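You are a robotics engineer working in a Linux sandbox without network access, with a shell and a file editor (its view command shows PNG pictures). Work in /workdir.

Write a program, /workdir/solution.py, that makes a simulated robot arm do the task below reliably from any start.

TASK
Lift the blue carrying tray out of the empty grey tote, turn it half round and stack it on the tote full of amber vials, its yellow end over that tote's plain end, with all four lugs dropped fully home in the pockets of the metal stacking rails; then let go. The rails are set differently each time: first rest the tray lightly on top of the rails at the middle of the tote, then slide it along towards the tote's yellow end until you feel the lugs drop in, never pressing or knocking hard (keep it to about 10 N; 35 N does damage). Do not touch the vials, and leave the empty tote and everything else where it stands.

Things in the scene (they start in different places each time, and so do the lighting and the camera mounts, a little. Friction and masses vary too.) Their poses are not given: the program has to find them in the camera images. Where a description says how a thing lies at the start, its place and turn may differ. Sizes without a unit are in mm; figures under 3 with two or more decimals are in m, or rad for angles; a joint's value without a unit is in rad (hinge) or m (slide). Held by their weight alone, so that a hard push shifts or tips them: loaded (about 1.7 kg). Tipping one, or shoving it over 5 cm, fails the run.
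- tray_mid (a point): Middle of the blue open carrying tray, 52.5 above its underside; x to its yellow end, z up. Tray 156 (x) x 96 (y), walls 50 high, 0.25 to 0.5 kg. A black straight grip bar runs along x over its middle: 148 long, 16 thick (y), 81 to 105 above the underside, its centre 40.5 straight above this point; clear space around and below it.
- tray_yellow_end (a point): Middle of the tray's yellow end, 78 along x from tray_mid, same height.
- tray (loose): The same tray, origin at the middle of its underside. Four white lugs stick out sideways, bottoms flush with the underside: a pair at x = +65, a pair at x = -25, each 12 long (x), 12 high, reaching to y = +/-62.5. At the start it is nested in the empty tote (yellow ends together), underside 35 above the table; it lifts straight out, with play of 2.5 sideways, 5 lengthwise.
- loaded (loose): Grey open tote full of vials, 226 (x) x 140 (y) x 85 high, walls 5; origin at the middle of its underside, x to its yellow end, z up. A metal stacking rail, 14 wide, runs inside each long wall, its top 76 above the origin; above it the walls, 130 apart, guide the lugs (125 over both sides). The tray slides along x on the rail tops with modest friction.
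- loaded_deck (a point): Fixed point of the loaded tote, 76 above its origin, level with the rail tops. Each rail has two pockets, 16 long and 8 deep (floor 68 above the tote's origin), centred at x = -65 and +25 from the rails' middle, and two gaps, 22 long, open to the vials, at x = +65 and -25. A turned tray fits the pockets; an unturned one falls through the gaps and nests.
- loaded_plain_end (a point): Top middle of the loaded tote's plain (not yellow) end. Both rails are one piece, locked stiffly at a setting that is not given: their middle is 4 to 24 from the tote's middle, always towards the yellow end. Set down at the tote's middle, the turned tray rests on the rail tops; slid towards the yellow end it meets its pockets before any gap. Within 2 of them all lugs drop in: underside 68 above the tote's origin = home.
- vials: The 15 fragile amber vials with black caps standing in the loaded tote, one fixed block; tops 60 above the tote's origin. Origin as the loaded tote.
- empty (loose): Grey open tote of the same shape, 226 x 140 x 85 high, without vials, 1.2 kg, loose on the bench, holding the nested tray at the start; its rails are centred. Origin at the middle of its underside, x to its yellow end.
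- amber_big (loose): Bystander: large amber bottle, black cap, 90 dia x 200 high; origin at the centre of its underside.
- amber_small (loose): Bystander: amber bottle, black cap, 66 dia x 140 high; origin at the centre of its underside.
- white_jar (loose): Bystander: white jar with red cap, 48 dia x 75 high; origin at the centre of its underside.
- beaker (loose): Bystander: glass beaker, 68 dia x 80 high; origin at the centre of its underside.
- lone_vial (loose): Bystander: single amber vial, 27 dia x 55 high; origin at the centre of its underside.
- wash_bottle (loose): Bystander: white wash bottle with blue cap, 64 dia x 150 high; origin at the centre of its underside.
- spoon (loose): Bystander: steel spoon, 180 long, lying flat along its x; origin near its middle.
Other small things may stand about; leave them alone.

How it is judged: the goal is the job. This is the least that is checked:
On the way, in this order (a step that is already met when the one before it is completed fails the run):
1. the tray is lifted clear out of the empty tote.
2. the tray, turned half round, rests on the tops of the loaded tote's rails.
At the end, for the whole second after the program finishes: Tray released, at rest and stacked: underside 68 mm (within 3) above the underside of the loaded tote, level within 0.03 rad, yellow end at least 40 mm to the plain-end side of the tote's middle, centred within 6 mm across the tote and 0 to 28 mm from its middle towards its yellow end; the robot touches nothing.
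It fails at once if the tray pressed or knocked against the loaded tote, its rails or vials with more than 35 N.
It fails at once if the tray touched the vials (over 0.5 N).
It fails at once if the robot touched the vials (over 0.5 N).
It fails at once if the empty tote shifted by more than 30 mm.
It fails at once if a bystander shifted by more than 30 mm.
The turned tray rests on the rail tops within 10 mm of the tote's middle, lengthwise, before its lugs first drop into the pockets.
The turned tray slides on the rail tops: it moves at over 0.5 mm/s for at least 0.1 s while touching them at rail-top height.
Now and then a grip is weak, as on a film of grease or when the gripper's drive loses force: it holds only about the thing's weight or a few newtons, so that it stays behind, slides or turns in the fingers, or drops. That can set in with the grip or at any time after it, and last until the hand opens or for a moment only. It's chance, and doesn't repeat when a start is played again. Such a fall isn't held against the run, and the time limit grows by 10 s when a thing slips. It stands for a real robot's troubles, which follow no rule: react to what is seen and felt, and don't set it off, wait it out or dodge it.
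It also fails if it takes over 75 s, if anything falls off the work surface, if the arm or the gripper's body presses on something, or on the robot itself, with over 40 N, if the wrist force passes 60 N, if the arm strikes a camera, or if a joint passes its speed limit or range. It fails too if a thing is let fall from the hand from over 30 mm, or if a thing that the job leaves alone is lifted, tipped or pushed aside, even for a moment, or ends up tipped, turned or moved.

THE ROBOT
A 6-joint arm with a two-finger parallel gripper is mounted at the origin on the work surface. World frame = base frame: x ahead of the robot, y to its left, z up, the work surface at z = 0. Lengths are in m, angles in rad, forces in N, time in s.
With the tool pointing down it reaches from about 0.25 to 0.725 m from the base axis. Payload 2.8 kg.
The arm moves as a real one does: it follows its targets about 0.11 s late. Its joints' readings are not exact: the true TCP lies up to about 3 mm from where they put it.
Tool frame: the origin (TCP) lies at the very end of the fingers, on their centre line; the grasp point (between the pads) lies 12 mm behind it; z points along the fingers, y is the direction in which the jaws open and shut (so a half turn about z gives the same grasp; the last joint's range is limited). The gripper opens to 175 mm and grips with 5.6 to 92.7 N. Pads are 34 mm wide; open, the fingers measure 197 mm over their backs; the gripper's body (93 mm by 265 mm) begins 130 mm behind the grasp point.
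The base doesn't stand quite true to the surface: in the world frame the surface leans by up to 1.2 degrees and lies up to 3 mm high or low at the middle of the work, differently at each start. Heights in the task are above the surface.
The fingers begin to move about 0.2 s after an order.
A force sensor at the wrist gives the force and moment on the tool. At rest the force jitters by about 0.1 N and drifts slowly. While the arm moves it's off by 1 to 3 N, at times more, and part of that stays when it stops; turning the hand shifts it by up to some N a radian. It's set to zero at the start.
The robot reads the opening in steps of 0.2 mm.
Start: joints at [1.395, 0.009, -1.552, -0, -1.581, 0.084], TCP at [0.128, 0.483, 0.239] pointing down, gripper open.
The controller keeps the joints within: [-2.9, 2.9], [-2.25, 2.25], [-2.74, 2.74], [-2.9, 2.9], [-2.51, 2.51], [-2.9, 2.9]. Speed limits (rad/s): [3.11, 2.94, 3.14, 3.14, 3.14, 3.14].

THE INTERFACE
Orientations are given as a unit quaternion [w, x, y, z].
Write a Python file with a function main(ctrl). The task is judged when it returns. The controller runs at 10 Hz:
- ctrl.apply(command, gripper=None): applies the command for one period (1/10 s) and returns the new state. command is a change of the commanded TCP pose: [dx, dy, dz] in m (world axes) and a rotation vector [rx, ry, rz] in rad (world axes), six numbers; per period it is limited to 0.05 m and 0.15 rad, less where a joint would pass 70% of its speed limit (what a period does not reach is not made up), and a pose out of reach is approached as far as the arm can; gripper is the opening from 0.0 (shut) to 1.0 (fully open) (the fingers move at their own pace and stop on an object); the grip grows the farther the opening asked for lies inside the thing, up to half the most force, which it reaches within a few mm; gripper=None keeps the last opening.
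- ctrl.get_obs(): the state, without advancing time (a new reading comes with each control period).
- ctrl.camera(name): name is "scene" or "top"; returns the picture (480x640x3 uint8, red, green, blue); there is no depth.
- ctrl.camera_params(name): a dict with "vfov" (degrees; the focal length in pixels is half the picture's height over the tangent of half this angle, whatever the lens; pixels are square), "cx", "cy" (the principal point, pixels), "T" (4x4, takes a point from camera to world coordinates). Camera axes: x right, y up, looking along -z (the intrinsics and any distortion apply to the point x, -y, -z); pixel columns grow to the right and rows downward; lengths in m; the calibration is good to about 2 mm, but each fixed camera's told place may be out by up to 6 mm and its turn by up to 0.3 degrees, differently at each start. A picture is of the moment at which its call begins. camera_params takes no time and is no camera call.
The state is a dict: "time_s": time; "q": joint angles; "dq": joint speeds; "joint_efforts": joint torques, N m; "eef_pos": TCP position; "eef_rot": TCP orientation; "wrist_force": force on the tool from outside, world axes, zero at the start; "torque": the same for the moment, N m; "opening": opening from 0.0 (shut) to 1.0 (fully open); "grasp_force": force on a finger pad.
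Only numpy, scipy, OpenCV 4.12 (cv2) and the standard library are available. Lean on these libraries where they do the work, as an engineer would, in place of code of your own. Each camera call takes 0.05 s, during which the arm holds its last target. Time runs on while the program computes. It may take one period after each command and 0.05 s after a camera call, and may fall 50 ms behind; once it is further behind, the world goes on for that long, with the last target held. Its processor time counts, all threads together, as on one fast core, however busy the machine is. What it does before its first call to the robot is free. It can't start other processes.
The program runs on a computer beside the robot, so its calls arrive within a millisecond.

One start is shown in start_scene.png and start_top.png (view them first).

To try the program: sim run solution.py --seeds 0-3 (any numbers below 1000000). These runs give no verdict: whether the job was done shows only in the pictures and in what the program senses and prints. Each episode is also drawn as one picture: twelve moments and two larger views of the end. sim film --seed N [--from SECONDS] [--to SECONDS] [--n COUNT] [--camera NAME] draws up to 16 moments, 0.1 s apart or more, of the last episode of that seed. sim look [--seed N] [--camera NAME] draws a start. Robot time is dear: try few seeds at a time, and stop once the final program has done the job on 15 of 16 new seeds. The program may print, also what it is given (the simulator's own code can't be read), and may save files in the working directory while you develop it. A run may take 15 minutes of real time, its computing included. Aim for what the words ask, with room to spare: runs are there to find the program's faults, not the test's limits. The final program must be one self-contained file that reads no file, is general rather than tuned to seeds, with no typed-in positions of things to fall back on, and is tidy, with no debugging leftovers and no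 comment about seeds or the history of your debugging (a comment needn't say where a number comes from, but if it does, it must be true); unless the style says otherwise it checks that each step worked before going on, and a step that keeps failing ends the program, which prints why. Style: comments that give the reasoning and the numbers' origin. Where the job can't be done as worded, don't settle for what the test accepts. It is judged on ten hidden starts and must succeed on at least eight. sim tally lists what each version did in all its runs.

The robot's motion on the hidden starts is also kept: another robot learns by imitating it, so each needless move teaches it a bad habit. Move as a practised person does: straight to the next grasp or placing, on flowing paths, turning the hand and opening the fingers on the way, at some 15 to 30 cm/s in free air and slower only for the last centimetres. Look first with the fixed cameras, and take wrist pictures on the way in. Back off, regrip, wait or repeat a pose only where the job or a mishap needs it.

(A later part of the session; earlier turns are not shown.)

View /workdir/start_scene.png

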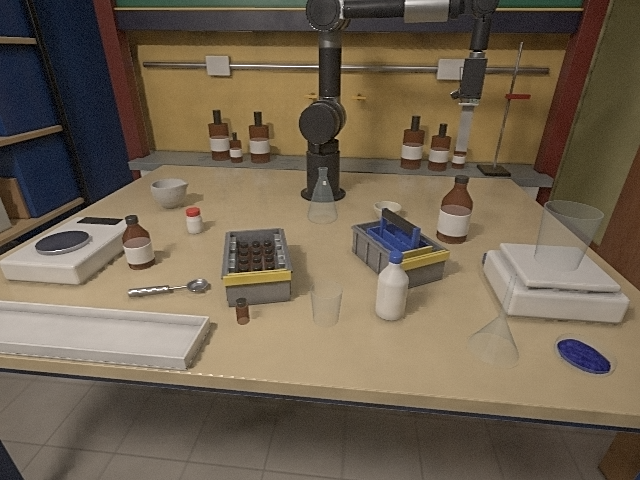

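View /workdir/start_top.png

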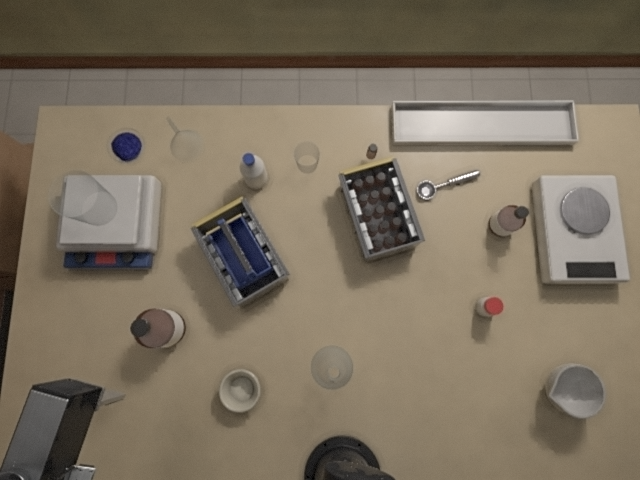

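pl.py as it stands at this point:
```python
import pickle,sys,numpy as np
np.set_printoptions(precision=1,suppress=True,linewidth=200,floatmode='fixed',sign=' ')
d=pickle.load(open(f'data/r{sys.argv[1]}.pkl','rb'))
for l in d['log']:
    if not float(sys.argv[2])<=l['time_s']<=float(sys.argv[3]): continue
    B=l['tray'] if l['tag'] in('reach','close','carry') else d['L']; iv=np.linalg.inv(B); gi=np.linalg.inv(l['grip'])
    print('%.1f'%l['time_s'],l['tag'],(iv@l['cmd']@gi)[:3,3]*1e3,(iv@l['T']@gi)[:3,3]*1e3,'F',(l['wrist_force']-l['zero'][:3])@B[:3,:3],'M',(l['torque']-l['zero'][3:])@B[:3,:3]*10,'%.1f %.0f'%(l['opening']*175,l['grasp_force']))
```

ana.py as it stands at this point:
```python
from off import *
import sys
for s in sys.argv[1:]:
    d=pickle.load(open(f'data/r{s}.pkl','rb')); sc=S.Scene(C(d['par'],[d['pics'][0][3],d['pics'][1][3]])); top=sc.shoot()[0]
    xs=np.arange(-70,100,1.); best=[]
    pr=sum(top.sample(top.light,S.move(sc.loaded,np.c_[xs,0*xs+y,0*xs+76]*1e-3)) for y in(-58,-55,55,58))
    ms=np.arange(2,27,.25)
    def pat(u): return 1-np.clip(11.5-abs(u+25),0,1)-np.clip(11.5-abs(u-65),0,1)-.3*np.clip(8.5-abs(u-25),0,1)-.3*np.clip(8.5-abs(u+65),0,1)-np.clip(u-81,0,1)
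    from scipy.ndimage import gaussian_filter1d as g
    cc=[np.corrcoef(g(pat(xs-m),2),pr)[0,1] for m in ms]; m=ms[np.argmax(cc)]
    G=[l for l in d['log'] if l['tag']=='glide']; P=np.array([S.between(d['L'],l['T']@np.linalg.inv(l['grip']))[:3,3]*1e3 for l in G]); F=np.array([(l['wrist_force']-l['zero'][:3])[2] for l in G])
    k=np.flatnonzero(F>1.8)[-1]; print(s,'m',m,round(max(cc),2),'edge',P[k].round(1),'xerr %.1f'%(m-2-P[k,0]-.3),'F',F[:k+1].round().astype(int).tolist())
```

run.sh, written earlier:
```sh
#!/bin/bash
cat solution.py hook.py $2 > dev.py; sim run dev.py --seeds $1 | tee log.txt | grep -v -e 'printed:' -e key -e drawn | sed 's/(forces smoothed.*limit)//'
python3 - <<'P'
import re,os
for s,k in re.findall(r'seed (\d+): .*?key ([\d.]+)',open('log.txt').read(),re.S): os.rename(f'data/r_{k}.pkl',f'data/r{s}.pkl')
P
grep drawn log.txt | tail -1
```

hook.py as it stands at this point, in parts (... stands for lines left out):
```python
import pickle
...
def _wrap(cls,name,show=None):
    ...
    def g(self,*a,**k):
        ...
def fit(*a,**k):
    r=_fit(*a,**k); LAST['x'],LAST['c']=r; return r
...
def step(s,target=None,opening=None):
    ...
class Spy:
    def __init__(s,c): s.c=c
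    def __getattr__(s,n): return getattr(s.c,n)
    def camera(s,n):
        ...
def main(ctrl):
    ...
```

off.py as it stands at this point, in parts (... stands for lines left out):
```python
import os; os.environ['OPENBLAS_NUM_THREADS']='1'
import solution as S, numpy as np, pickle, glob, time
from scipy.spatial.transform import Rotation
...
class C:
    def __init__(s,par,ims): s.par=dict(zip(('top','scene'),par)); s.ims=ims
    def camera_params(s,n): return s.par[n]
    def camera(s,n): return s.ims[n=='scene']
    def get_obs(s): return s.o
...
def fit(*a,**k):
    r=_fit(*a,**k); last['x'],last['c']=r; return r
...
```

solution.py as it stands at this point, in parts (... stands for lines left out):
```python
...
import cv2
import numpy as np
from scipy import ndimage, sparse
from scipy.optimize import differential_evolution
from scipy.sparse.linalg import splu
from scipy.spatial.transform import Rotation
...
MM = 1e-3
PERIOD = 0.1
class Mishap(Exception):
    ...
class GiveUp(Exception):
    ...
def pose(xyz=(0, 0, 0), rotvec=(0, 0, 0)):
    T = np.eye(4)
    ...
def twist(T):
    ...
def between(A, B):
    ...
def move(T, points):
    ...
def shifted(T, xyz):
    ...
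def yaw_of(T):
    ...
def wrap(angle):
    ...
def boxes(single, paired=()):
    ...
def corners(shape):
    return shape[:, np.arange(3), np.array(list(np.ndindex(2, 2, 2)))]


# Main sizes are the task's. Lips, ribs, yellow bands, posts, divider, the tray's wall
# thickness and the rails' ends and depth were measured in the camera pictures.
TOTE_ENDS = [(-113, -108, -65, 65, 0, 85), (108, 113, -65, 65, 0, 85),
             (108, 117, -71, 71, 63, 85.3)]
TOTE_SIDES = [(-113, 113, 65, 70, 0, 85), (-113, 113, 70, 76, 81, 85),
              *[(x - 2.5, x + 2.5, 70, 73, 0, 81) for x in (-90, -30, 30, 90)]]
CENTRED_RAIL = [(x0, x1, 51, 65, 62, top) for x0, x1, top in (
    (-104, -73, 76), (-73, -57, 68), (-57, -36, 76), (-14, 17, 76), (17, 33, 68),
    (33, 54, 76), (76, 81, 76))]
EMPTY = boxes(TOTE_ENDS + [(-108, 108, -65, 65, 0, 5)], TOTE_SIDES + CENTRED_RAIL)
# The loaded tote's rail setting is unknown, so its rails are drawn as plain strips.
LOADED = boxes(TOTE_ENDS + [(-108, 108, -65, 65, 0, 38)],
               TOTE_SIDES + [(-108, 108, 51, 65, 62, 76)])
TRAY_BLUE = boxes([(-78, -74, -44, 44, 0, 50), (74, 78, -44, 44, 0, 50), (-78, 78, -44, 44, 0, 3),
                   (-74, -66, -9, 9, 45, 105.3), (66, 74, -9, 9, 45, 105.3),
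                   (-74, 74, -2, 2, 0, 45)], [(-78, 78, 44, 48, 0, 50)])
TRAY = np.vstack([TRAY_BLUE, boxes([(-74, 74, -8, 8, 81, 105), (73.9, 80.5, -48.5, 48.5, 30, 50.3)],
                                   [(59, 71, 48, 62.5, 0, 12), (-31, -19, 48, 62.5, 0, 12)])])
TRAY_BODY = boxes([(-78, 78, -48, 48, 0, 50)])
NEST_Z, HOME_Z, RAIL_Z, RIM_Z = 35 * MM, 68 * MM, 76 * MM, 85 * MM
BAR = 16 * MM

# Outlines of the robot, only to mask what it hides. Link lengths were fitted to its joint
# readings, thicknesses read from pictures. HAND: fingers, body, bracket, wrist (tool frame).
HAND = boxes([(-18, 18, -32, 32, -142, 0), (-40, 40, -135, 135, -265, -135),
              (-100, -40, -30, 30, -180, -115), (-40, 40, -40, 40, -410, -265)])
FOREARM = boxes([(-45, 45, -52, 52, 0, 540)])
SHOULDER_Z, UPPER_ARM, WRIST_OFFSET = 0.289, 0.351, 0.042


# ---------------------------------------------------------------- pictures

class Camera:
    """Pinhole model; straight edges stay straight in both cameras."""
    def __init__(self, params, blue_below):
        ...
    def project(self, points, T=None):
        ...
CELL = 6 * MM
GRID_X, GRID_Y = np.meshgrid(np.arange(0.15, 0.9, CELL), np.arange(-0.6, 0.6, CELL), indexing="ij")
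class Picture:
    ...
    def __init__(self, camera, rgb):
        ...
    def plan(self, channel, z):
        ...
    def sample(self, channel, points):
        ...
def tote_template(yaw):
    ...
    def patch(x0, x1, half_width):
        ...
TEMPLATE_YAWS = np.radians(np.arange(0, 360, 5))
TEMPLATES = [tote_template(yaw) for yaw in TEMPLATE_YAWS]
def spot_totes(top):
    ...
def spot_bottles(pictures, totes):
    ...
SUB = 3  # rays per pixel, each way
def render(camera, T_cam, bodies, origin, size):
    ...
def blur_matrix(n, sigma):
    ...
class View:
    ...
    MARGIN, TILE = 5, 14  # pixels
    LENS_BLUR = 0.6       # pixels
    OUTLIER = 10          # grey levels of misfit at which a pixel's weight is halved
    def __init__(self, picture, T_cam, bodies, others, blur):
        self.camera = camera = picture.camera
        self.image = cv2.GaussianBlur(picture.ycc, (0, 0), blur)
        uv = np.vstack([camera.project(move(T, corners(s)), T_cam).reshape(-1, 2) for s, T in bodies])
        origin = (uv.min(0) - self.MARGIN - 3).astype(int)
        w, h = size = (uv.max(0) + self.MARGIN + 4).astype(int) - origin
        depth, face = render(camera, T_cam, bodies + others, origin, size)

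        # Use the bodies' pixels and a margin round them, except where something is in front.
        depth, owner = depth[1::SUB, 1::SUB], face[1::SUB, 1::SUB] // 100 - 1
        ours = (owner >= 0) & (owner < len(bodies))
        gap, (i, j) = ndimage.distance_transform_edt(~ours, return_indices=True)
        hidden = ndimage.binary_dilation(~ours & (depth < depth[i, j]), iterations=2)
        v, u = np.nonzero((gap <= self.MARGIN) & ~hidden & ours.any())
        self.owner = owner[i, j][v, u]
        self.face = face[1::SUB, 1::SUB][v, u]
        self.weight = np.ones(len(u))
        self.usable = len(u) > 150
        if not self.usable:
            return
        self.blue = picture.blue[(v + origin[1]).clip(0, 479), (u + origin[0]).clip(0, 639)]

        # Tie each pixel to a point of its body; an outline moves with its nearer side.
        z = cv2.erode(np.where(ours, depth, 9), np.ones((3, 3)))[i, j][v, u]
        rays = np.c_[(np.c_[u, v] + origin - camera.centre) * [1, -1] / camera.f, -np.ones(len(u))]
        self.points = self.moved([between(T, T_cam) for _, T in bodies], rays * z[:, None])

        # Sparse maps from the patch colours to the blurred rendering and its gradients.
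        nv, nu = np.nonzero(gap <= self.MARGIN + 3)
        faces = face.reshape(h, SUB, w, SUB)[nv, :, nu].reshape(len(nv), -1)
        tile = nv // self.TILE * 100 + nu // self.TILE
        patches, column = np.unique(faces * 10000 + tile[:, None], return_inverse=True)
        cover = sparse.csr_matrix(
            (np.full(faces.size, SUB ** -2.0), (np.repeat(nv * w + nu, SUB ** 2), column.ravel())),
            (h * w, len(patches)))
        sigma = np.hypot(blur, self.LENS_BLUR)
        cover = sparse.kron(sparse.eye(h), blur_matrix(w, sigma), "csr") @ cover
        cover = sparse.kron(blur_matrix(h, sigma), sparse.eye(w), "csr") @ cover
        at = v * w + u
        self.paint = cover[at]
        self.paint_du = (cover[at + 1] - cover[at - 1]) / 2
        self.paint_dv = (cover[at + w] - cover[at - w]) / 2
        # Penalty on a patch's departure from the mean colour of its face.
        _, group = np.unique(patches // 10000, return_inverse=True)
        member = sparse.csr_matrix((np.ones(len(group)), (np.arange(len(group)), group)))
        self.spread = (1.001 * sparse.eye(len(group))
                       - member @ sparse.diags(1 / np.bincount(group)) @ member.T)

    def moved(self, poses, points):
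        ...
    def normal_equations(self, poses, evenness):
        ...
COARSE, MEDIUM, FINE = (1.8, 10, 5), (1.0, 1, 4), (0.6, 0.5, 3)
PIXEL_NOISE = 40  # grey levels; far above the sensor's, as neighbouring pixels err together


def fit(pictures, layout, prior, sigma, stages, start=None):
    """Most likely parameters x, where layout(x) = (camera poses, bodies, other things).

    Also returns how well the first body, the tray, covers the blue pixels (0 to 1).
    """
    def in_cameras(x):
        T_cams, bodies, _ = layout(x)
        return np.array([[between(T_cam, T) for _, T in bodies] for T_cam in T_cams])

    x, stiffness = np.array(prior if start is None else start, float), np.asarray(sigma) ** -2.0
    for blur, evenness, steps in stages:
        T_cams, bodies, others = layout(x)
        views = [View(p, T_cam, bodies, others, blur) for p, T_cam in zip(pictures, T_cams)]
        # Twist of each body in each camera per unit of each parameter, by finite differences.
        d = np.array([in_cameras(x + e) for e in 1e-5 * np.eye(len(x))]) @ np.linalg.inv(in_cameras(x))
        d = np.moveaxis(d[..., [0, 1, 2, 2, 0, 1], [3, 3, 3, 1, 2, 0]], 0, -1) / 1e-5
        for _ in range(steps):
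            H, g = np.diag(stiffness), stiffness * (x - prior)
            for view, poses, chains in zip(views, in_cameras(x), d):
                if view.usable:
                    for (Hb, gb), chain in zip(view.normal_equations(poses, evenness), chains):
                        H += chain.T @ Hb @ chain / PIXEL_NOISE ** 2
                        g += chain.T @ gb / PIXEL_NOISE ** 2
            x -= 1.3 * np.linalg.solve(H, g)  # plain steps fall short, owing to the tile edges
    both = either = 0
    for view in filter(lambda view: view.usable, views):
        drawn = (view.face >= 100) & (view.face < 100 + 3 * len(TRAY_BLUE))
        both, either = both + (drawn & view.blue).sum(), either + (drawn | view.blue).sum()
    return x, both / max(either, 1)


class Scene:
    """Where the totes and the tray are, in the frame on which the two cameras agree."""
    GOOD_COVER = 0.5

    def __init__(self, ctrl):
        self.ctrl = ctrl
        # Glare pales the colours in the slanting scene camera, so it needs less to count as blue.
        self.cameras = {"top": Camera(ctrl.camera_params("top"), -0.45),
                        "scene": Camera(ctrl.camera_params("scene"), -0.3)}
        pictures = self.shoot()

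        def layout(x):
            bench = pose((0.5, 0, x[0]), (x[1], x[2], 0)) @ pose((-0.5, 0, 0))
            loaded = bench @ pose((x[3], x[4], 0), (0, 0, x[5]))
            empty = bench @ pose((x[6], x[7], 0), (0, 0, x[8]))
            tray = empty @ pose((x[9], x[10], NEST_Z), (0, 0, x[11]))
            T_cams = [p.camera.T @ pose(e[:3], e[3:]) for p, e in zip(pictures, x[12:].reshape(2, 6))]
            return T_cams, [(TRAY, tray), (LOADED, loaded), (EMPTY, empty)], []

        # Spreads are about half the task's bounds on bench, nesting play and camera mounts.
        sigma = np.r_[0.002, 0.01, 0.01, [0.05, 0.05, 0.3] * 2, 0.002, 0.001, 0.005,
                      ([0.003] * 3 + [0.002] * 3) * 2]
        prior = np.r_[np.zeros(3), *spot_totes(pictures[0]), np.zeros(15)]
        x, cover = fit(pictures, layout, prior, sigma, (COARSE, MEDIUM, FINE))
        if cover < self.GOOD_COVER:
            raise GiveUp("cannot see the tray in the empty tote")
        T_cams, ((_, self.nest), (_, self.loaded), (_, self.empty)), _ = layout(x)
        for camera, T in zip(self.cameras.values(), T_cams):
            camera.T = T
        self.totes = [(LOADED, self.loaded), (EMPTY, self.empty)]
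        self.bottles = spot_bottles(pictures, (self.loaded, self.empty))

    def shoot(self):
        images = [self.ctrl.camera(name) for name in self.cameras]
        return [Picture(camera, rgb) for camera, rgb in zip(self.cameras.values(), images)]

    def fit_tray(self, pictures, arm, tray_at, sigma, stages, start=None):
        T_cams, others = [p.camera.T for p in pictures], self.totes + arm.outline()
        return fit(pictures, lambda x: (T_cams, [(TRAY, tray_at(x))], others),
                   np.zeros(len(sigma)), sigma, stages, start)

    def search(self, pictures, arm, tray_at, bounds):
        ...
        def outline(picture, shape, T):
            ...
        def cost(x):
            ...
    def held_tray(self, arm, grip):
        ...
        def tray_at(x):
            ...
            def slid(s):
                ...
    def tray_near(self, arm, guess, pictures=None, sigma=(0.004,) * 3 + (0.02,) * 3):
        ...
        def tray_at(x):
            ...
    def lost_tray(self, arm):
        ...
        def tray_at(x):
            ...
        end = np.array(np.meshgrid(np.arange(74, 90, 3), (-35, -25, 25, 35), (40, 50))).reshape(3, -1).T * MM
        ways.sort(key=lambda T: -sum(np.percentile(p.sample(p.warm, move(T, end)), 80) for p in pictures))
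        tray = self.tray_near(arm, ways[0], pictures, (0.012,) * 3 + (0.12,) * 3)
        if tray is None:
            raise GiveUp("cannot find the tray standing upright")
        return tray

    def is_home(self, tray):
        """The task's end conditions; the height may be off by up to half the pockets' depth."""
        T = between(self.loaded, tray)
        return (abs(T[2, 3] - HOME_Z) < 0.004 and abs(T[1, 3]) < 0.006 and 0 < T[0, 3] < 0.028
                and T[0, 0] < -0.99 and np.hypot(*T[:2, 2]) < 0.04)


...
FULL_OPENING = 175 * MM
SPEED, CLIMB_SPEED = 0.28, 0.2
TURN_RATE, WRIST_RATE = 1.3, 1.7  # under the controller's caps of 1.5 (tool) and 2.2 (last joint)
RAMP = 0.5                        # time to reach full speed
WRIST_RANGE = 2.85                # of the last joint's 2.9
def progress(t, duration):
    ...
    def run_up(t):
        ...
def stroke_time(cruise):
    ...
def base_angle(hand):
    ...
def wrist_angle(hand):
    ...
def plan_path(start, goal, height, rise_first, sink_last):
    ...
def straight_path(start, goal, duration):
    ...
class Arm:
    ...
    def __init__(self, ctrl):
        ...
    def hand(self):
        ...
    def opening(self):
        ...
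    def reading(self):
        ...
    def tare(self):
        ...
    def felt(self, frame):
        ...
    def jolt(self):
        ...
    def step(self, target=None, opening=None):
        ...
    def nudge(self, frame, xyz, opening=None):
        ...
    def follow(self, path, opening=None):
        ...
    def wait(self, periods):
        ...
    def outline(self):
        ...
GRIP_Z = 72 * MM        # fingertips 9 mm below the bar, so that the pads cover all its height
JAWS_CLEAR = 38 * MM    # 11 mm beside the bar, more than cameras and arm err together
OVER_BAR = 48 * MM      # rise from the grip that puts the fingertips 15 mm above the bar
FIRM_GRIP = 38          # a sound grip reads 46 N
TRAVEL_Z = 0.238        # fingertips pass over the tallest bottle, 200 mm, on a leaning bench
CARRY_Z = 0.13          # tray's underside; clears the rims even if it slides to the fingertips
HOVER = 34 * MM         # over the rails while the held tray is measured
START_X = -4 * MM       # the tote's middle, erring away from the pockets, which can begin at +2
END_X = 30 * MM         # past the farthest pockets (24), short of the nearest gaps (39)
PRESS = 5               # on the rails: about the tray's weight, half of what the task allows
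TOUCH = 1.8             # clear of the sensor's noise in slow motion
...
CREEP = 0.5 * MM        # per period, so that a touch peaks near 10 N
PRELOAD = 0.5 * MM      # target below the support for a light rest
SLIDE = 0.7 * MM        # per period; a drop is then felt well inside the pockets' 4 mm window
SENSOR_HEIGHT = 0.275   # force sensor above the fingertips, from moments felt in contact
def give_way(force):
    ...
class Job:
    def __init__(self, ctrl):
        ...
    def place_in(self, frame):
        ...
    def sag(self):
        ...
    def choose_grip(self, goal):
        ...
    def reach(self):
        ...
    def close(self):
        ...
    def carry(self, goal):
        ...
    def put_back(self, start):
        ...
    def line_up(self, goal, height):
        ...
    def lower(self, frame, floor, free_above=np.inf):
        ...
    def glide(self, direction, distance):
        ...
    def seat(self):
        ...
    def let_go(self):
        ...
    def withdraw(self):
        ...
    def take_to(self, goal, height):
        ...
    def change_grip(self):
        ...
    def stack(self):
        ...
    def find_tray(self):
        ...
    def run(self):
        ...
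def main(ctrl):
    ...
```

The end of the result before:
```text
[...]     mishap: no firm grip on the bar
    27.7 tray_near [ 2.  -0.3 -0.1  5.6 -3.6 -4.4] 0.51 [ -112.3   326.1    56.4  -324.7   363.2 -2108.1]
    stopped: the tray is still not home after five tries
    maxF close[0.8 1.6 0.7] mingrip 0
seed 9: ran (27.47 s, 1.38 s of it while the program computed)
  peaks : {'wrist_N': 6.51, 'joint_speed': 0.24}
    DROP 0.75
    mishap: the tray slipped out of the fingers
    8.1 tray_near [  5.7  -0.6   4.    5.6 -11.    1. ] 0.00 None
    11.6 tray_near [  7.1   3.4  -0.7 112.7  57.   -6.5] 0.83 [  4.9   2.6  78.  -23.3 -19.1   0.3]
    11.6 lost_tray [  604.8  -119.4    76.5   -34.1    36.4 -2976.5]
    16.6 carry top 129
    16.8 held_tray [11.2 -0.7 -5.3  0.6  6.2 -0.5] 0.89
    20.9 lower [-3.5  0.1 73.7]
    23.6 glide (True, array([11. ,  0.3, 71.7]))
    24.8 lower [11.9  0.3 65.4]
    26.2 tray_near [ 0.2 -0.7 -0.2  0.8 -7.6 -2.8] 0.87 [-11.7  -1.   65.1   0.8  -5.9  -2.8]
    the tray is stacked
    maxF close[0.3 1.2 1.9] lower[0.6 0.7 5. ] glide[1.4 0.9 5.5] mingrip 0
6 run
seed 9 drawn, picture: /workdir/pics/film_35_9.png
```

```bash
cd /workdir; cat > t6.py <<'E'
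from off import *
import cv2
rows=[]
for s,idx in ((6,(6,7,9)),(8,(4,5,7))):
    d=pickle.load(open(f'data/r{s}.pkl','rb')); print([(p[0],p[1],round(p[2]['time_s'],1)) for p in d['pics']]); cams=[S.Camera(p,0) for p in d['par']]
    k=[i for i,p in enumerate(d['pics']) if p[1]=='lost_tray']; row=[]
    c=np.array([.57,.25,.09] if s==6 else [.67,-.07,.07])
    for i in (k[0],k[1],k[1]+2):
        u,v=cams[i%2].project(c).astype(int); h=75
        row.append(cv2.resize((255*(d['pics'][i][3][v-h:v+h,u-h:u+h]/255)**.7).astype(np.uint8),None,fx=4,fy=4,interpolation=cv2.INTER_CUBIC))
    rows.append(np.hstack(row))
cv2.imwrite('z.png',np.vstack(rows)[...,::-1])
E
python3 t6.py; python3 pl.py 8 16.3 18; python3 pl.py 6 18.3 20.5;python3 pl.py 7 5 8
```

View /workdir/z.png

```text
[('top', '', 0.0), ('scene', '', 0.1), ('top', 'tray_near', 9.7), ('scene', 'tray_near', 9.8), ('top', 'lost_tray', 13.1), ('scene', 'lost_tray', 13.1), ('top', 'held_tray', 21.7), ('scene', 'held_tray', 21.8)]
[('top', '', 0.0), ('scene', '', 0.1), ('top', 'tray_near', 9.3), ('scene', 'tray_near', 9.3), ('top', 'lost_tray', 12.3), ('scene', 'lost_tray', 12.4), ('top', 'tray_near', 18.2), ('scene', 'tray_near', 18.3), ('top', 'tray_near', 20.9), ('scene', 'tray_near', 21.0), ('top', 'tray_near', 24.9), ('scene', 'tray_near', 24.9), ('top', 'tray_near', 27.5), ('scene', 'tray_near', 27.5)]
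16.3 close [-0.0  0.0  0.0] [-0.0 -0.4  0.7] F [ 0.0 -0.1  0.7] M [-0.2 -0.0 -0.1] 38.1 0
16.4 close [-0.0  0.0  0.0] [ 0.0 -0.5  0.7] F [-0.1 -0.1  0.5] M [-0.1  0.2 -0.0] 38.1 0
16.5 close [-0.0  0.0  0.0] [ 0.0 -0.5  0.7] F [ 0.1  0.1 -0.1] M [ 0.1  0.2  0.0] 35.4 0
16.6 close [-0.0  0.0  0.0] [-0.0 -0.2  0.4] F [ 0.3  0.4 -0.2] M [ 0.1  0.1  0.1] 32.5 0
16.7 close [-0.0  0.0  0.0] [-0.1  0.0  0.2] F [ 0.2  0.0 -0.2] M [ 0.2  0.0  0.1] 29.4 0
16.8 close [-0.0  0.0  0.0] [-0.1  0.1  0.1] F [ 0.2  0.2 -0.1] M [ 0.3  0.0  0.0] 26.5 0
16.9 close [-0.0  0.0  0.0] [-0.1  0.2  0.0] F [ 0.2  0.2 -0.3] M [ 0.2  0.2 -0.1] 23.4 0
17.0 close [-0.0  0.0  0.0] [-0.1  0.2  0.0] F [ 0.3  0.1 -0.1] M [ 0.2 -0.0  0.3] 20.5 0
17.1 close [-0.0  0.0  0.0] [-0.1  0.2  0.0] F [ 0.2  0.1 -0.2] M [ 0.2  0.1  0.0] 18.3 0
17.2 close [-0.0  0.0  0.0] [-0.1  0.2  0.0] F [ 0.1 -0.0 -0.1] M [ 0.2  0.1  0.0] 16.3 0
17.3 close [-0.0  0.0  0.0] [-0.1  0.2  0.0] F [ 0.2  0.1 -0.1] M [ 0.0  0.1  0.2] 14.3 0
17.4 close [-0.0  0.0  0.0] [-0.1  0.2  0.0] F [ 0.2  0.1 -0.2] M [ 0.3 -0.0  0.0] 3.1 0
17.5 close [-0.0  0.0  0.0] [-0.1  0.2  0.0] F [ 0.2  0.3 -0.1] M [ 0.2  0.1  0.1] 0.5 0
17.6 close [-0.0  0.0  0.0] [-0.1  0.2  0.0] F [ 0.1  0.1 -0.2] M [ 0.1  0.2 -0.1] 0.5 0
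17.7 close [-0.0  0.0  0.0] [-0.1  0.2  0.0] F [ 0.3  0.3 -0.2] M [ 0.3  0.0  0.1] 0.5 0
17.8 close [-0.0  0.0  0.0] [-0.1  0.1  0.0] F [ 0.4  0.2 -0.3] M [ 0.3  0.0  0.0] 0.5 0
17.9 let_go [ 107.9 -328.1   51.2] [ 107.9 -328.1   51.4] F [ 0.2  0.2 -0.2] M [-0.1  0.1 -0.0] 0.5 0
18.3 carry [-4.2 -6.2 17.0] [-1.2 -4.3  5.4] F [ 0.7  2.5 -5.2] M [10.9 -4.4 -1.8] 15.6 46
18.4 carry [-7.3 -7.0 29.7] [-4.7 -5.9 16.6] F [ 0.5 -0.1 -3.3] M [ 0.1 -1.9 -0.1] 15.3 46
18.5 carry [-9.6 -7.6 39.1] [-6.8 -6.6 30.0] F [ 0.3  0.6 -2.1] M [ 0.3 -2.1 -0.1] 15.3 46
18.6 carry [-10.4  -8.1  42.8] [-8.4 -7.5 40.0] F [-0.1  0.5 -0.9] M [ 0.8 -1.6 -0.1] 15.3 46
18.7 carry [-10.2  -9.0  43.1] [ -8.4 -10.1  43.1] F [ 0.4 -1.0 -3.5] M [-0.9 -1.5 -0.1] 15.3 46
18.8 carry [ -9.7 -10.3  43.0] [ -9.0 -12.1  43.9] F [-0.2  0.4 -1.9] M [ 0.3 -1.3 -0.1] 15.3 46
18.9 carry [ -8.9 -11.6  42.9] [ -9.1 -13.5  43.7] F [ 0.2  1.3 -2.3] M [ 1.7 -1.7 -0.2] 15.3 46
19.0 carry [ -8.0 -12.7  42.9] [ -8.6 -14.4  43.4] F [ 0.4  2.4 -2.2] M [ 2.6 -0.9 -0.1] 15.3 46
19.1 carry [ -7.0 -13.5  42.9] [ -7.9 -15.1  43.5] F [-0.3  2.1 -2.7] M [ 3.3  0.0 -0.0] 15.3 46
19.2 carry [ -6.0 -14.0  43.0] [ -7.1 -15.7  43.7] F [ 0.1  2.2 -2.9] M [ 3.9  0.7  0.1] 15.3 46
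19.3 carry [ -5.0 -14.2  43.1] [ -6.2 -16.1  43.8] F [ 0.2  2.7 -2.4] M [ 4.0  1.7 -0.2] 15.3 46
19.4 carry [ -4.1 -14.1  43.2] [ -5.3 -16.3  44.0] F [-0.1  2.9 -1.7] M [ 4.2  2.4 -0.2] 15.3 46
19.5 carry [ -3.3 -13.7  43.3] [ -4.4 -16.2  44.1] F [-0.4  3.3 -2.1] M [ 4.4  3.1 -0.2] 15.3 46
19.6 carry [ -2.6 -13.1  43.4] [ -3.6 -15.9  44.3] F [-1.0  4.2 -2.2] M [ 4.4  4.2 -0.3] 15.3 46
19.7 carry [ -2.1 -12.4  43.4] [ -3.0 -15.3  44.4] F [-1.1  4.0 -2.0] M [ 4.3  4.8 -0.5] 15.3 46
19.8 carry [ -1.8 -11.4  43.5] [ -2.6 -14.5  44.5] F [-1.1  4.6 -2.8] M [ 4.3  5.5 -0.6] 15.3 46
19.9 carry [ -1.7 -10.3  43.5] [ -2.1 -14.0  44.7] F [-2.0  4.4 -2.9] M [ 3.7  6.2 -0.7] 15.3 46
20.0 carry [-1.8 -9.2 43.4] [ -1.6 -13.3  45.1] F [-2.3  4.4 -1.6] M [ 2.7  6.1 -1.0] 15.3 46
20.1 carry [-2.1 -8.0 43.3] [ -2.4 -10.9  45.0] F [-2.9  5.2 -2.1] M [ 3.6  7.5 -0.6] 15.3 46
20.2 carry [-2.7 -6.7 43.2] [-2.9 -9.5 44.9] F [-3.5  4.6 -2.4] M [ 2.7  7.6 -0.9] 15.3 46
20.3 carry [-3.5 -5.6 43.0] [-3.5 -8.3 44.8] F [-4.3  4.7 -3.3] M [ 2.2  8.0 -1.2] 15.3 46
20.4 carry [-4.5 -4.5 42.8] [-4.3 -7.3 44.6] F [-4.1  4.7 -2.4] M [ 1.7  8.0 -1.2] 15.3 46
5.0 carry [-0.0  0.0  0.1] [ 0.1  0.2 -0.0] F [-0.3 -0.1  1.7] M [-0.6  0.7  0.5] 15.9 46
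5.2 carry [-0.0  0.1  4.4] [ 0.1  0.2 -0.0] F [ 0.3 -0.6  0.6] M [-0.7 -0.6 -0.6] 15.9 18
5.2 put_back [-84.7 569.5  35.0] [-84.8 569.6  35.7] F [-0.0 -0.5 -0.7] M [ 0.1  0.2  0.1] 15.9 18
5.3 put_back [-84.7 569.5  34.4] [-84.8 569.6  35.7] F [-0.4 -0.5 -0.0] M [ 0.0  0.4  0.1] 15.9 18
5.5 put_back [-84.7 569.5  34.4] [-84.8 569.6  35.7] F [-0.3 -0.3  0.1] M [ 0.0  0.1  0.3] 15.9 18
5.5 let_go [-84.7 569.5  34.4] [-84.8 569.6  35.7] F [-0.3 -1.2  0.4] M [-2.4  0.7 -0.1] 15.9 18
5.7 let_go [-84.7 569.5  34.4] [-84.8 569.8  35.6] F [-0.7 -1.8  2.1] M [-3.8  1.4 -0.3] 15.9 18
5.8 let_go [-84.7 569.5  34.4] [-84.6 570.2  35.3] F [ 0.1  0.1  0.5] M [ 0.1  0.3  0.0] 31.0 0
5.8 let_go [-84.7 569.5  34.4] [-84.7 570.1  35.2] F [-0.1  0.0  0.5] M [ 0.0  0.2  0.1] 37.1 0
6.2 reach [-0.0 -0.0 -0.4] [-0.5 -0.2 -0.2] F [ 0.2  0.1  0.4] M [-0.1 -0.3  0.1] 38.1 0
6.3 reach [-0.0 -0.0 -0.4] [-1.1  0.5 -0.3] F [-0.1  0.3  0.5] M [ 0.2  0.2 -0.1] 38.1 0
6.4 close [-0.0 -0.0 -0.4] [-1.4  0.6 -0.4] F [-0.1  0.2 -0.0] M [-0.0  0.3 -0.1] 38.1 0
6.5 close [-0.0 -0.0 -0.4] [-1.1  0.5 -0.4] F [ 0.0 -0.1  0.1] M [-0.1 -0.0 -0.0] 38.1 0
6.6 close [-0.0 -0.0 -0.4] [-0.8  0.4 -0.3] F [ 0.0 -0.1 -0.1] M [ 0.2  0.0  0.0] 35.4 0
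6.7 close [-0.0 -0.0 -0.4] [-0.7  0.3 -0.3] F [ 0.1  0.1  0.1] M [ 0.0 -0.0 -0.0] 32.5 0
6.8 close [-0.0 -0.0 -0.4] [-0.6  0.3 -0.3] F [ 0.1  0.1  0.1] M [-0.0 -0.0 -0.0] 29.4 0
6.9 close [-0.0 -0.0 -0.4] [-0.5  0.3 -0.3] F [-0.1  0.1  0.1] M [-0.0 -0.0 -0.1] 26.5 0
7.0 close [-0.0 -0.0 -0.4] [-0.5  0.2 -0.3] F [ 0.1  0.1  0.1] M [ 0.1  0.1  0.1] 23.4 0
7.1 close [-0.0 -0.0 -0.4] [-0.4  0.2 -0.3] F [ 0.2 -0.0 -0.1] M [-0.1 -0.0  0.1] 20.5 0
7.2 close [-0.0 -0.0 -0.4] [-0.4  0.3 -0.1] F [ 0.1  0.0  0.0] M [ 0.1  0.1 -0.0] 18.3 0
7.3 close [-0.0 -0.0 -0.4] [-0.3  0.2  0.0] F [ 0.1 -0.7 -0.3] M [-2.1  0.0 -0.1] 16.3 0
7.4 close [-0.0 -0.0 -0.4] [-0.3  0.3  0.0] F [-0.1  0.1 -1.4] M [ 0.1  0.4  0.4] 15.9 46
7.5 carry [-0.0  0.0  0.3] [-0.3  0.3 -0.0] F [ 0.1 -0.0 -1.7] M [ 0.0  0.3  0.2] 15.9 46
7.6 carry [-0.0  0.1  4.6] [-0.3  0.4  0.3] F [ 0.2 -0.1 -3.8] M [-0.1  0.2  0.1] 15.9 46
7.7 carry [-0.0  0.2 14.7] [-0.8 -0.6  3.8] F [-0.2  0.1 -6.0] M [-0.7  0.4 -0.0] 15.9 46
7.8 carry [-0.1  0.5 30.5] [-0.8 -0.4 14.8] F [ 0.5  0.0 -5.4] M [-0.1  0.0  0.1] 15.9 46
7.9 carry [-0.1  0.8 49.6] [-0.5  0.8 31.7] F [ 0.3  0.8 -4.1] M [ 0.1  0.0  0.2] 15.9 46
8.0 carry [-0.1  1.0 68.1] [-0.4  1.3 50.8] F [ 0.1 -1.5 -3.1] M [-4.0  0.5 -0.5] 15.9 46
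```

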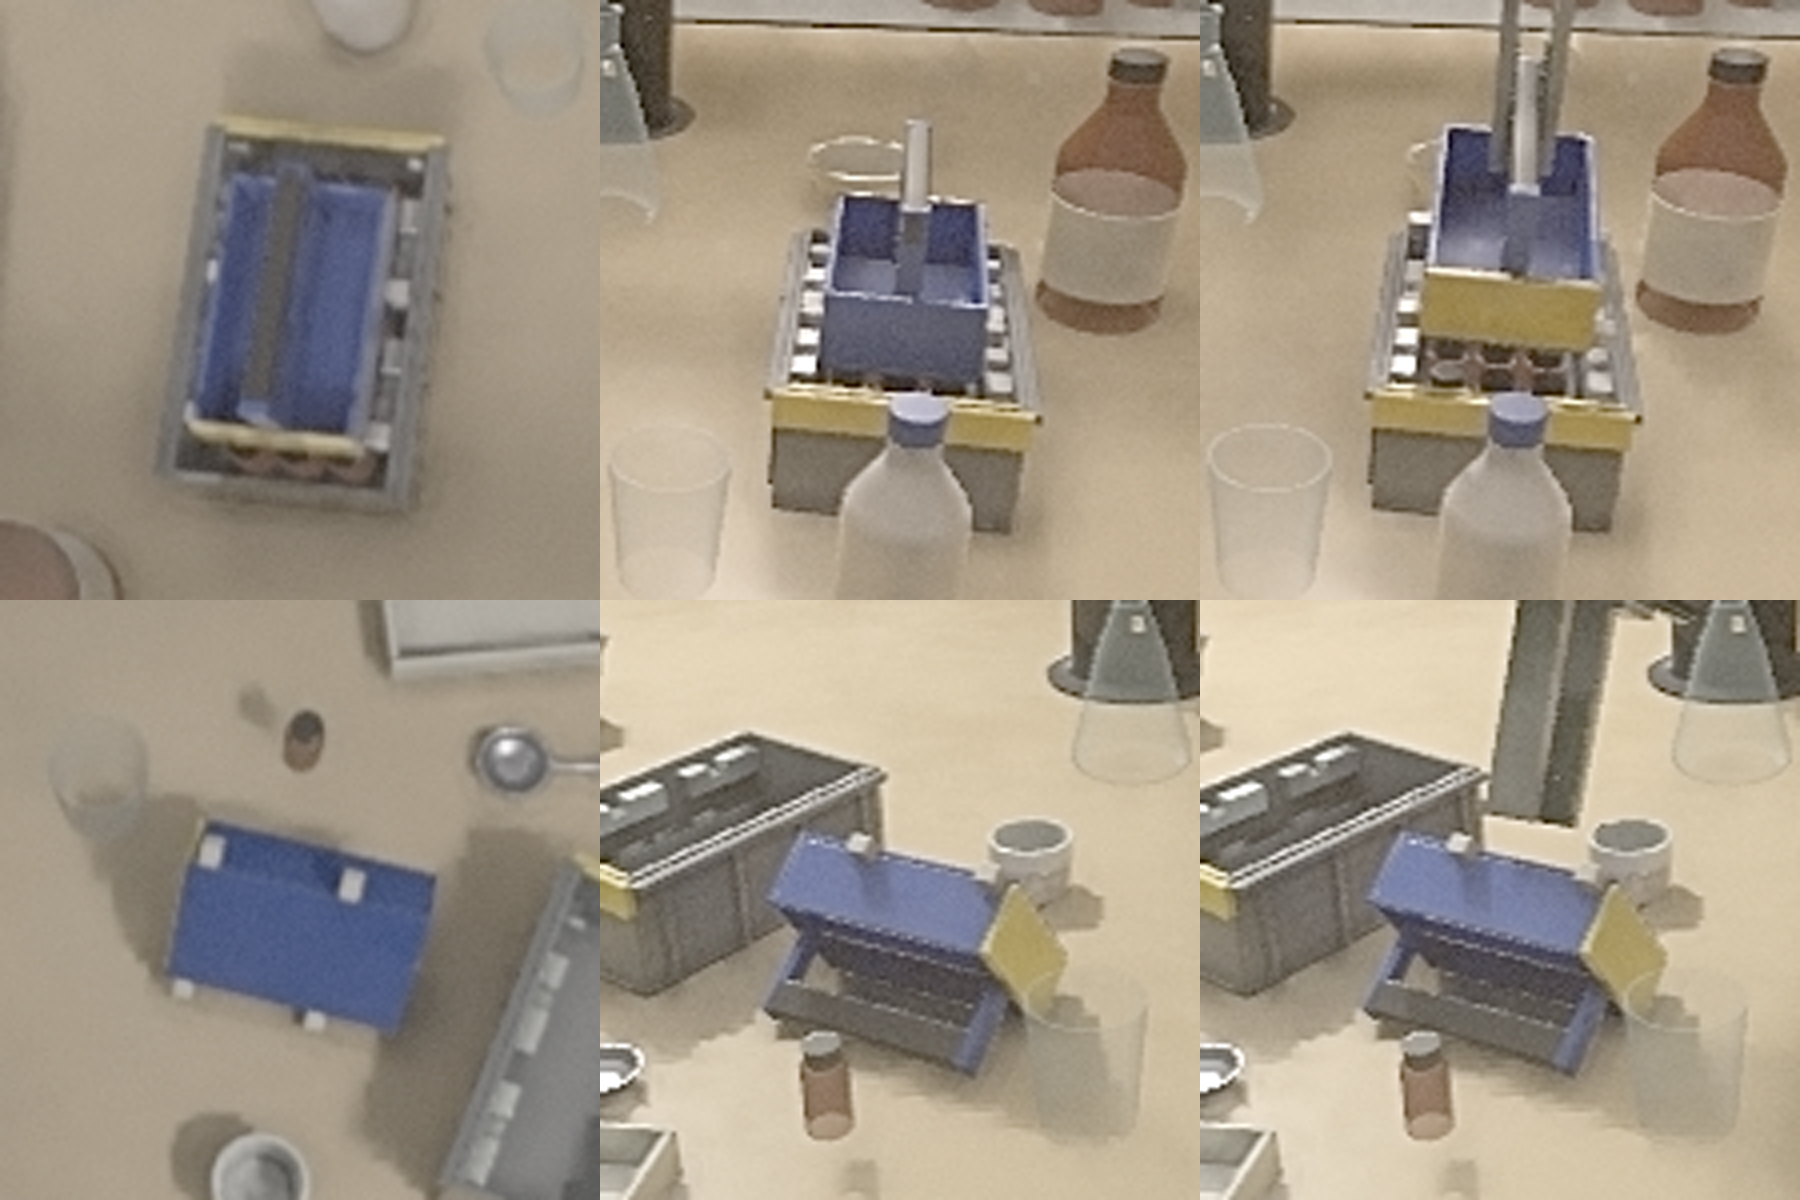

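```bash
cd /workdir; mkdir -p drops; for s in 4 5 6 7 8 9; do cp data/r$s.pkl drops/; done; python3 - <<'E'
s=open('solution.py').read()
a=s.index("TRAY_BLUE = boxes("); b=s.index("NEST_Z, HOME_Z")
s=s[:a]+'''TRAY_BODY = boxes([(-78, 78, -48, 48, 0, 50)])
TRAY_POSTS = boxes([(-74, -66, -9, 9, 45, 105.3), (66, 74, -9, 9, 45, 105.3)])
TRAY_BAR = boxes([(-66, 66, -8, 8, 81, 105)])
TRAY_BLUE = np.vstack([TRAY_POSTS, boxes(
    [(-78, -74, -44, 44, 0, 50), (-78, 74, -44, 44, 0, 3), (-74, 74, -2, 2, 0, 45)],
    [(-78, 74, 44, 48, 0, 50)])])
TRAY_YELLOW = boxes([(74, 80, -48.5, 48.5, 0, 50.3)])
TRAY_LUGS = boxes([], [(59, 71, 48, 62.5, 0, 12), (-31, -19, 48, 62.5, 0, 12)])
TRAY = np.vstack([TRAY_BLUE, TRAY_YELLOW, TRAY_BAR, TRAY_LUGS])
'''+s[b:]
s=s.replace('''        self.blue = picture.blue[(v + origin[1]).clip(0, 479), (u + origin[0]).clip(0, 639)]
''','''        pixels = (v + origin[1]).clip(0, 479), (u + origin[0]).clip(0, 639)
        self.blue, self.warm = picture.blue[pixels], picture.warm[pixels]
''')
a=s.index("    both = either = 0"); b=s.index("class Scene")
s=s[:a]+'''    return x, [view for view in views if view.usable]


def tray_match(views):
    """How well the first body, the tray, agrees with the pictures' colours: the overlap of
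    its blue parts with the blue pixels (0 to 1), and the warmth seen on its yellow end."""
    if not views:
        return 0, 0
    box = np.concatenate([(view.face - 100) // 3 for view in views])
    blue = np.concatenate([view.blue for view in views])
    yellow_end = np.concatenate([view.warm for view in views])[box == len(TRAY_BLUE)]
    drawn = (box >= 0) & (box < len(TRAY_BLUE))
    return (drawn & blue).sum() / max((drawn | blue).sum(), 1), yellow_end.sum() / max(len(yellow_end), 1)


'''+s[b:]
s=s.replace("    Also returns how well the first body, the tray, covers the blue pixels (0 to 1).\n","    Also returns the last renderings.\n")
s=s.replace('''        x, cover = fit(pictures, layout, prior, sigma, (COARSE, MEDIUM, FINE))
        if cover < self.GOOD_COVER:''','''        x, views = fit(pictures, layout, prior, sigma, (COARSE, MEDIUM, FINE))
        if tray_match(views)[0] < self.GOOD_COVER:''')
a=s.index("    def fit_tray("); b=s.index("    def is_home")
s=s[:a]+'''    def fit_tray(self, pictures, arm, around, sigma, stages=(COARSE, MEDIUM, FINE), start=None):
        """Fit the tray alone, expecting it within sigma of `around` (a twist about the bar).

        Returns the twist, the pose, the blue overlap and the yellow end's warmth.
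        """
        T_cams, others = [p.camera.T for p in pictures], self.totes + arm.outline()
        x, views = fit(pictures, lambda x: (T_cams, [(TRAY, about_bar(around, x))], others),
                       np.zeros(6), sigma, stages, start)
        return x, about_bar(around, x), *tray_match(views)

    def search(self, pictures, arm, tray_at, bounds):
        """The pose tray_at(x) whose blue parts take in the most blue and the least else."""
        def outlines(picture, shape, T):
            uv = np.rint(picture.camera.project(move(T, corners(shape)))).astype(np.int32)
            return [cv2.convexHull(box) for box in uv]

        gains = []
        for p, in_tote in zip(pictures, (-0.6, -0.25)):  # from the side, a tote can hide the tray
            gain = np.full(p.blue.shape, -0.6, np.float32)
            for bodies, value in ((self.totes, in_tote), (arm.outline(), 0)):
                for shape, T in bodies:
                    for hull in outlines(p, shape, T):
                        cv2.fillConvexPoly(gain, hull, value)
            gains.append(np.where(p.blue, np.float32(1), gain))
        parts = np.vstack([TRAY_BODY, TRAY_POSTS, TRAY_BAR])

        def cost(x):
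            T, total = tray_at(x), 0
            for p, gain in zip(pictures, gains):
                hulls = outlines(p, parts, T)
                left, top, w, h = cv2.boundingRect(np.vstack(hulls))
                window = gain[max(top, 0):max(top + h, 0), max(left, 0):max(left + w, 0)]
                if window.shape == (h, w):
                    mask = np.zeros((h, w), np.uint8)
                    for hull, is_blue in zip(hulls, (1, 1, 1, 0)):
                        cv2.fillConvexPoly(mask, hull, is_blue, offset=(-left, -top)) if False else cv2.fillConvexPoly(mask, hull - (left, top), is_blue)
                    total += (window * mask).sum()
            return -total

        return tray_at(differential_evolution(cost, bounds, popsize=10, maxiter=60, tol=0.003,
                                              polish=False, rng=0).x)

    def held_tray(self, arm, grip):
        """Pose of the tray in the hand, which took it with the given grip; None if unclear."""
        pictures = self.shoot()
        expected = arm.hand @ np.linalg.inv(grip)
        # The slanting camera judges distance poorly and the arm often blocks the top one. If the
        # tray has not slid, its known height settles that; x and y carry the cameras' error.
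        firm = np.array([0.005, 0.004, 0.0015, 0.003, 0.015, 0.004])
        x, tray, cover, _ = self.fit_tray(pictures, arm, expected, firm)
        if cover > 0.75 and np.all(abs(x) < 2.5 * firm):
            return tray
        # Between flat pads it can only have slid along x and z, or pitched.
        slid = self.search(pictures, arm, lambda s: about_bar(expected, (s[0], 0, s[1], 0, s[2], 0)),
                           [(-0.05, 0.05), (-0.035, 0.01), (-0.7, 0.7)])
        _, tray, cover, _ = self.fit_tray(pictures, arm, expected, (0.006, 0.004, 0.015, 0.003, 0.2, 0.004),
                                          start=twist(between(expected @ BAR_MIDDLE, slid @ BAR_MIDDLE)))
        return tray if cover > self.GOOD_COVER else None

    def tray_near(self, arm, guess):
        """The tray's pose if it is seen close to the guess, else None."""
        sigma = np.array([0.004] * 3 + [0.02] * 3)
        x, tray, cover, _ = self.fit_tray(self.shoot(), arm, guess, sigma)
        return tray if cover > self.GOOD_COVER and np.all(abs(x) < 2.5 * sigma) else None

    def lost_tray(self, arm):
        """Find the tray anywhere on the bench; the arm must be out of the way."""
        top, _ = pictures = self.shoot()
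        blue = cv2.blur(top.plan(top.blue.astype(np.float32), 0.06), (19, 19))  # about a tray's area
        x, y = GRID_X.flat[blue.argmax()], GRID_Y.flat[blue.argmax()]

        def tray_at(s):
            return pose(s[:3], (0, 0, s[5])) @ pose(rotvec=(s[3], s[4], 0)) @ pose((0, 0, -0.025))

        rough = self.search(pictures, arm, tray_at, [(x - 0.05, x + 0.05), (y - 0.05, y + 0.05), (0.015, 0.135),
                                                     (-0.8, 0.8), (-0.8, 0.8), (-1.8, 1.8)])
        # The outline is the same both ways round, so fit both and keep the one with a yellow end.
        fits = [self.fit_tray(pictures, arm, rough @ pose(rotvec=(0, 0, turn)), [0.015] * 3 + [0.15] * 3,
                              (COARSE, COARSE, MEDIUM, FINE)) for turn in (0, np.pi)]
        _, tray, cover, _ = max(fits, key=lambda result: result[3])
        if cover < 0.7:  # an upright tray in plain view gives about 0.8
            raise GiveUp("cannot find the tray standing upright")
        return tray

'''+s[b:]
s=s.replace("cv2.fillConvexPoly(mask, hull, is_blue, offset=(-left, -top)) if False else ","")
s=s.replace('''BAR = 16 * MM
''','''BAR = 16 * MM
BAR_MIDDLE = pose((0, 0, 93 * MM))
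''').replace('''class Scene:''','''def about_bar(tray, x):
    """The tray moved by twist x about the middle of its grip bar, where the pads hold it."""
    return tray @ BAR_MIDDLE @ pose(x[:3], x[3:]) @ np.linalg.inv(BAR_MIDDLE)


class Scene:''')
open('solution.py','w').write(s)
for f,o,n in (('hook.py',"LAST['x'],LAST['c']=r;","LAST['x']=r[0]; LAST['c'],LAST['y']=tray_match(r[1]);"),('off.py',"last['x'],last['c']=r;","last['x']=r[0]; last['c'],last['y']=S.tray_match(r[1]); last.setdefault('all',[]).append((round(float(last['c']),2),round(float(last['y']),2)));")):
    t=open(f).read().replace(o,n); open(f,'w').write(t)
E
cat > t7.py <<'E'
from off import *
for f in sorted(glob.glob('drops/*')):
    d=pickle.load(open(f,'rb')); P=d['pics']; c=C(d['par'],[P[0][3],P[1][3]]); sc=S.Scene(c)
    for k in [i for i,p in enumerate(P) if p[1]=='lost_tray'][::2]:
        c.ims=[P[k][3],P[k+1][3]]; c.o=P[k][2]; t=time.time()
        try: r=S.twist(S.between(sc.loaded@S.pose(rotvec=(0,0,np.pi)),sc.lost_tray(S.Arm(c))))*1e3
        except S.GiveUp as e: r=e
        print(f,round(time.time()-t,2),last['all'][-2:],r)
E
python3 t7.py; ./run.sh 10-17; python3 ana.py 10 11 12 13 14 15 16 17
```

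```text
drops/r4.pkl 1.07 [(0.7, -0.4), (0.79, -0.34)] [ -47.8  147.7    2.    -1.6  -11.8 -219.9]
drops/r5.pkl 1.12 [(0.72, -0.53), (0.81, -1.05)] [   75.6  -327.3     1.6   -22.1    -1.6 -2538.6]
drops/r6.pkl 1.2 [(0.62, -0.47), (0.76, -0.41)] [  7.5   1.3  78.1  -3.8  -2.9 -15. ]
drops/r7.pkl 1.13 [(0.65, -0.68), (0.77, -0.67)] [   6.2 -171.1    0.3  -24.1   28.8  636.1]
drops/r8.pkl 1.18 [(0.69, 0.09), (0.61, -0.4)] cannot find the tray standing upright
drops/r9.pkl 1.14 [(0.63, -0.67), (0.81, -0.76)] cannot find the tray standing upright
seed 10: ran (20.18 s, 0.98 s of it while the program computed)
  peaks : {'wrist_N': 5.25, 'joint_speed': 0.3}
    9.4 carry top 130
    9.6 held_tray [ 1.5 -2.4  2.5  0.1  1.9  1. ] 0.75
    13.0 lower [-3.8 -0.  76.7]
    16.4 glide (True, array([16.4, -0.2, 74.7]))
    17.5 lower [17.2 -0.  68.4]
    18.9 tray_near [-1.2 -0.3 -1.2  9.  11.5  9.2] 0.65 [-19.5   0.5  67.2   9.   12.2   9.2]
    the tray is stacked
    maxF close[0.5 0.8 0.9] lower[0.6 0.7 4.3] glide[1.  0.7 6.4] mingrip 46
seed 11: ran (19.28 s, 1.08 s of it while the program computed)
  peaks : {'wrist_N': 7.51, 'joint_speed': 0.3}
    9.3 carry top 132
    9.5 held_tray [ 4.1  2.4  0.3  0.2 -2.9  0.1] 0.82
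    12.8 lower [-3.9  0.2 77.3]
    15.5 glide (True, array([10.3, -0.7, 75.4]))
    16.6 lower [11.3  0.2 69.2]
    18.0 tray_near [ 0.4  0.3 -0.3  9.6  1.6  1.2] 0.82 [-11.    0.9  68.9   9.1   1.6   1.3]
    the tray is stacked
    maxF close[0.4 1.3 3.3] lower[0.7 1.1 5.5] glide[ 1.9  1.5 10.9] mingrip 46
seed 12: ran (18.43 s, 1.03 s of it while the program computed)
  peaks : {'wrist_N': 8.58, 'joint_speed': 0.3}
    8.4 carry top 131
    8.6 held_tray [-0.2 -3.8  1.   0.4  0.6 -0.5] 0.83
    12.1 lower [-3.9  0.4 76.8]
    14.6 glide (True, array([ 8.3,  0.7, 74.9]))
    15.7 lower [ 9.5  0.4 68.8]
    17.1 tray_near [-1.3  0.6  0.7 -1.8 -7.2  2.6] 0.75 [-10.1  -0.   69.6  -1.9  -5.9   2.6]
    the tray is stacked
    maxF close[0.4 1.8 2.3] lower[2.1 0.8 6.4] glide[2.6 0.9 8.2] mingrip 46
seed 13: ran (28.06 s, 1.16 s of it while the program computed)
  peaks : {'wrist_N': 6.34, 'joint_speed': 0.42}
    7.7 carry top 121
    7.9 held_tray [ 0.3 -1.6 -0.2  0.5 16.3  0.5] 0.84
    9.8 lower [-154.6  470.5   85.4]
    18.2 carry top 132
    18.4 held_tray [-1.3 -3.1  0.1  0.5  2.2  0.2] 0.84
    21.8 lower [-3.8  0.  76.7]
    24.3 glide (True, array([10.2,  0.2, 74.7]))
    25.4 lower [10.9 -0.2 68.4]
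    26.8 tray_near [-0.9 -1.3  0.7  7.8 -9.4 -4.6] 0.85 [-10.9  -0.4  69.2   8.3  -8.7  -4.6]
    the tray is stacked
    maxF close[0.3 2.  1.5] lower[1.4 0.9 6. ] glide[1.9 0.8 7.7] mingrip 46
seed 14: ran (20.05 s, 0.95 s of it while the program computed)
  peaks : {'wrist_N': 8.68, 'joint_speed': 0.46}
    8.7 carry top 131
    8.9 held_tray [-5.  -3.6 -1.3 -0.2 -4.6  0.4] 0.80
    12.6 lower [-3.8 -0.  75.3]
    16.3 glide (True, array([17.4,  0.5, 73.7]))
    17.4 lower [18.3  0.  67.5]
    18.8 tray_near [ 0.7 -0.5  0.1  3.  -1.7 -1.3] 0.80 [-17.4  -0.2  67.5   3.1  -1.   -1.3]
    the tray is stacked
    maxF close[0.6 1.3 3.4] lower[0.5 1.2 6.5] glide[1.9 1.3 9.5] mingrip 46
seed 15: ran (22.69 s, 1.09 s of it while the program computed)
  peaks : {'wrist_N': 6.89, 'joint_speed': 0.36}
    10.8 carry top 131
    11.0 held_tray [ 2.6 -0.9  0.7 -0.   7.6  0. ] 0.80
    14.4 lower [-3.7  0.  76.7]
    18.9 glide (True, array([23.9, -0.4, 75.1]))
    20.0 lower [25.  -0.1 68.8]
    21.4 tray_near [-0.  -0.4 -0.8  9.5 12.5  0.6] 0.77 [-26.2   0.5  68.    9.5  12.5   0.4]
    the tray is stacked
    maxF close[0.3 1.4 0.8] lower[0.8 0.5 4.2] glide[1.7 1.  7.5] mingrip 46
seed 16: ran (18.93 s, 0.93 s of it while the program computed)
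  peaks : {'wrist_N': 6.23, 'joint_speed': 0.39}
    8.3 carry top 130
    8.5 held_tray [ 0.  -1.2 -0.9  0.7  3.3  0.9] 0.82
    11.7 lower [-3.7  0.3 78.1]
    15.2 glide (True, array([16.1,  0.6, 76.4]))
    16.3 lower [17.3  0.5 70. ]
    17.6 tray_near [ 1.2 -0.5 -1.1 24.6 -9.7 -2.1] 0.80 [-15.3   1.3  69.   24.4  -8.1  -2.2]
    the tray is stacked
    maxF close[0.4 0.4 0.5] lower[0.4 0.9 4.2] glide[1.9 1.  6.6] mingrip 46
seed 17: ran (7.87 s, 0.77 s of it while the program computed)
  peaks : {'wrist_N': 9.59, 'joint_speed': 0.26}
    stopped: the tray bumped into something
    maxF close[1.7 6.7 8.1] mingrip 46
8 run
seed 17 drawn, picture: /workdir/pics/film_43_17.png
10 m 18.0 0.94 edge [13.9  0.2 76.1] xerr 1.8 F [5, 6, 4, 2, 2, 1, 2, 2, 3, 3, 3, 4, 4, 4, 4, 4, 4, 4, 5, 5, 5, 5, 5, 5, 5, 5, 5, 5]
11 m 9.75 0.96 edge [ 8.3  0.  77. ] xerr -0.8 F [6, 11, 7, 4, 2, 1, 1, 1, 3, 4, 4, 5, 6, 6, 7, 6, 6, 6, 6, 4]
12 m 10.0 0.97 edge [ 6.5  0.4 76.5] xerr 1.2 F [7, 8, 4, 1, 0, 0, 0, 0, 3, 4, 5, 7, 8, 8, 8, 8, 7, 4]
13 m 13.75 0.99 edge [ 7.7  0.1 76.2] xerr 3.7 F [5, 8, 4, 3, 2, 1, 1, 2, 2, 2, 3, 3, 3, 4, 4, 5, 4, 5, 4]
14 m 19.0 0.94 edge [15.   0.1 75.4] xerr 1.7 F [7, 10, 8, 5, 3, 1, 1, 1, 1, 2, 3, 5, 6, 6, 7, 8, 8, 8, 8, 8, 8, 7, 7, 6, 6, 5, 5, 4, 4, 2]
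15 m 22.75 0.98 edge [21.7 -0.  76.6] xerr -1.2 F [5, 7, 5, 3, 2, 1, 1, 1, 2, 3, 4, 4, 5, 6, 6, 7, 7, 7, 7, 7, 7, 7, 7, 6, 6, 6, 5, 4, 4, 4, 4, 4, 4, 4, 4, 4, 4, 3, 3]
16 m 18.5 0.98 edge [14.1  0.5 77.8] xerr 2.1 F [5, 5, 2, 1, 1, 1, 1, 2, 3, 4, 4, 5, 6, 6, 6, 7, 6, 6, 7, 6, 6, 5, 5, 5, 5, 4, 4, 4, 3]
Traceback (most recent call last):
  File "/workdir/ana.py", line 12, in <module>
    k=np.flatnonzero(F>1.8)[-1]; print(s,'m',m,round(max(cc),2),'edge',P[k].round(1),'xerr %.1f'%(m-2-P[k,0]-.3),'F',F[:k+1].round().astype(int).tolist())
      ~~~~~~~~~~~~~~~~~~~~~^^^^
IndexError: index -1 is out of bounds for axis 0 with size 0
```

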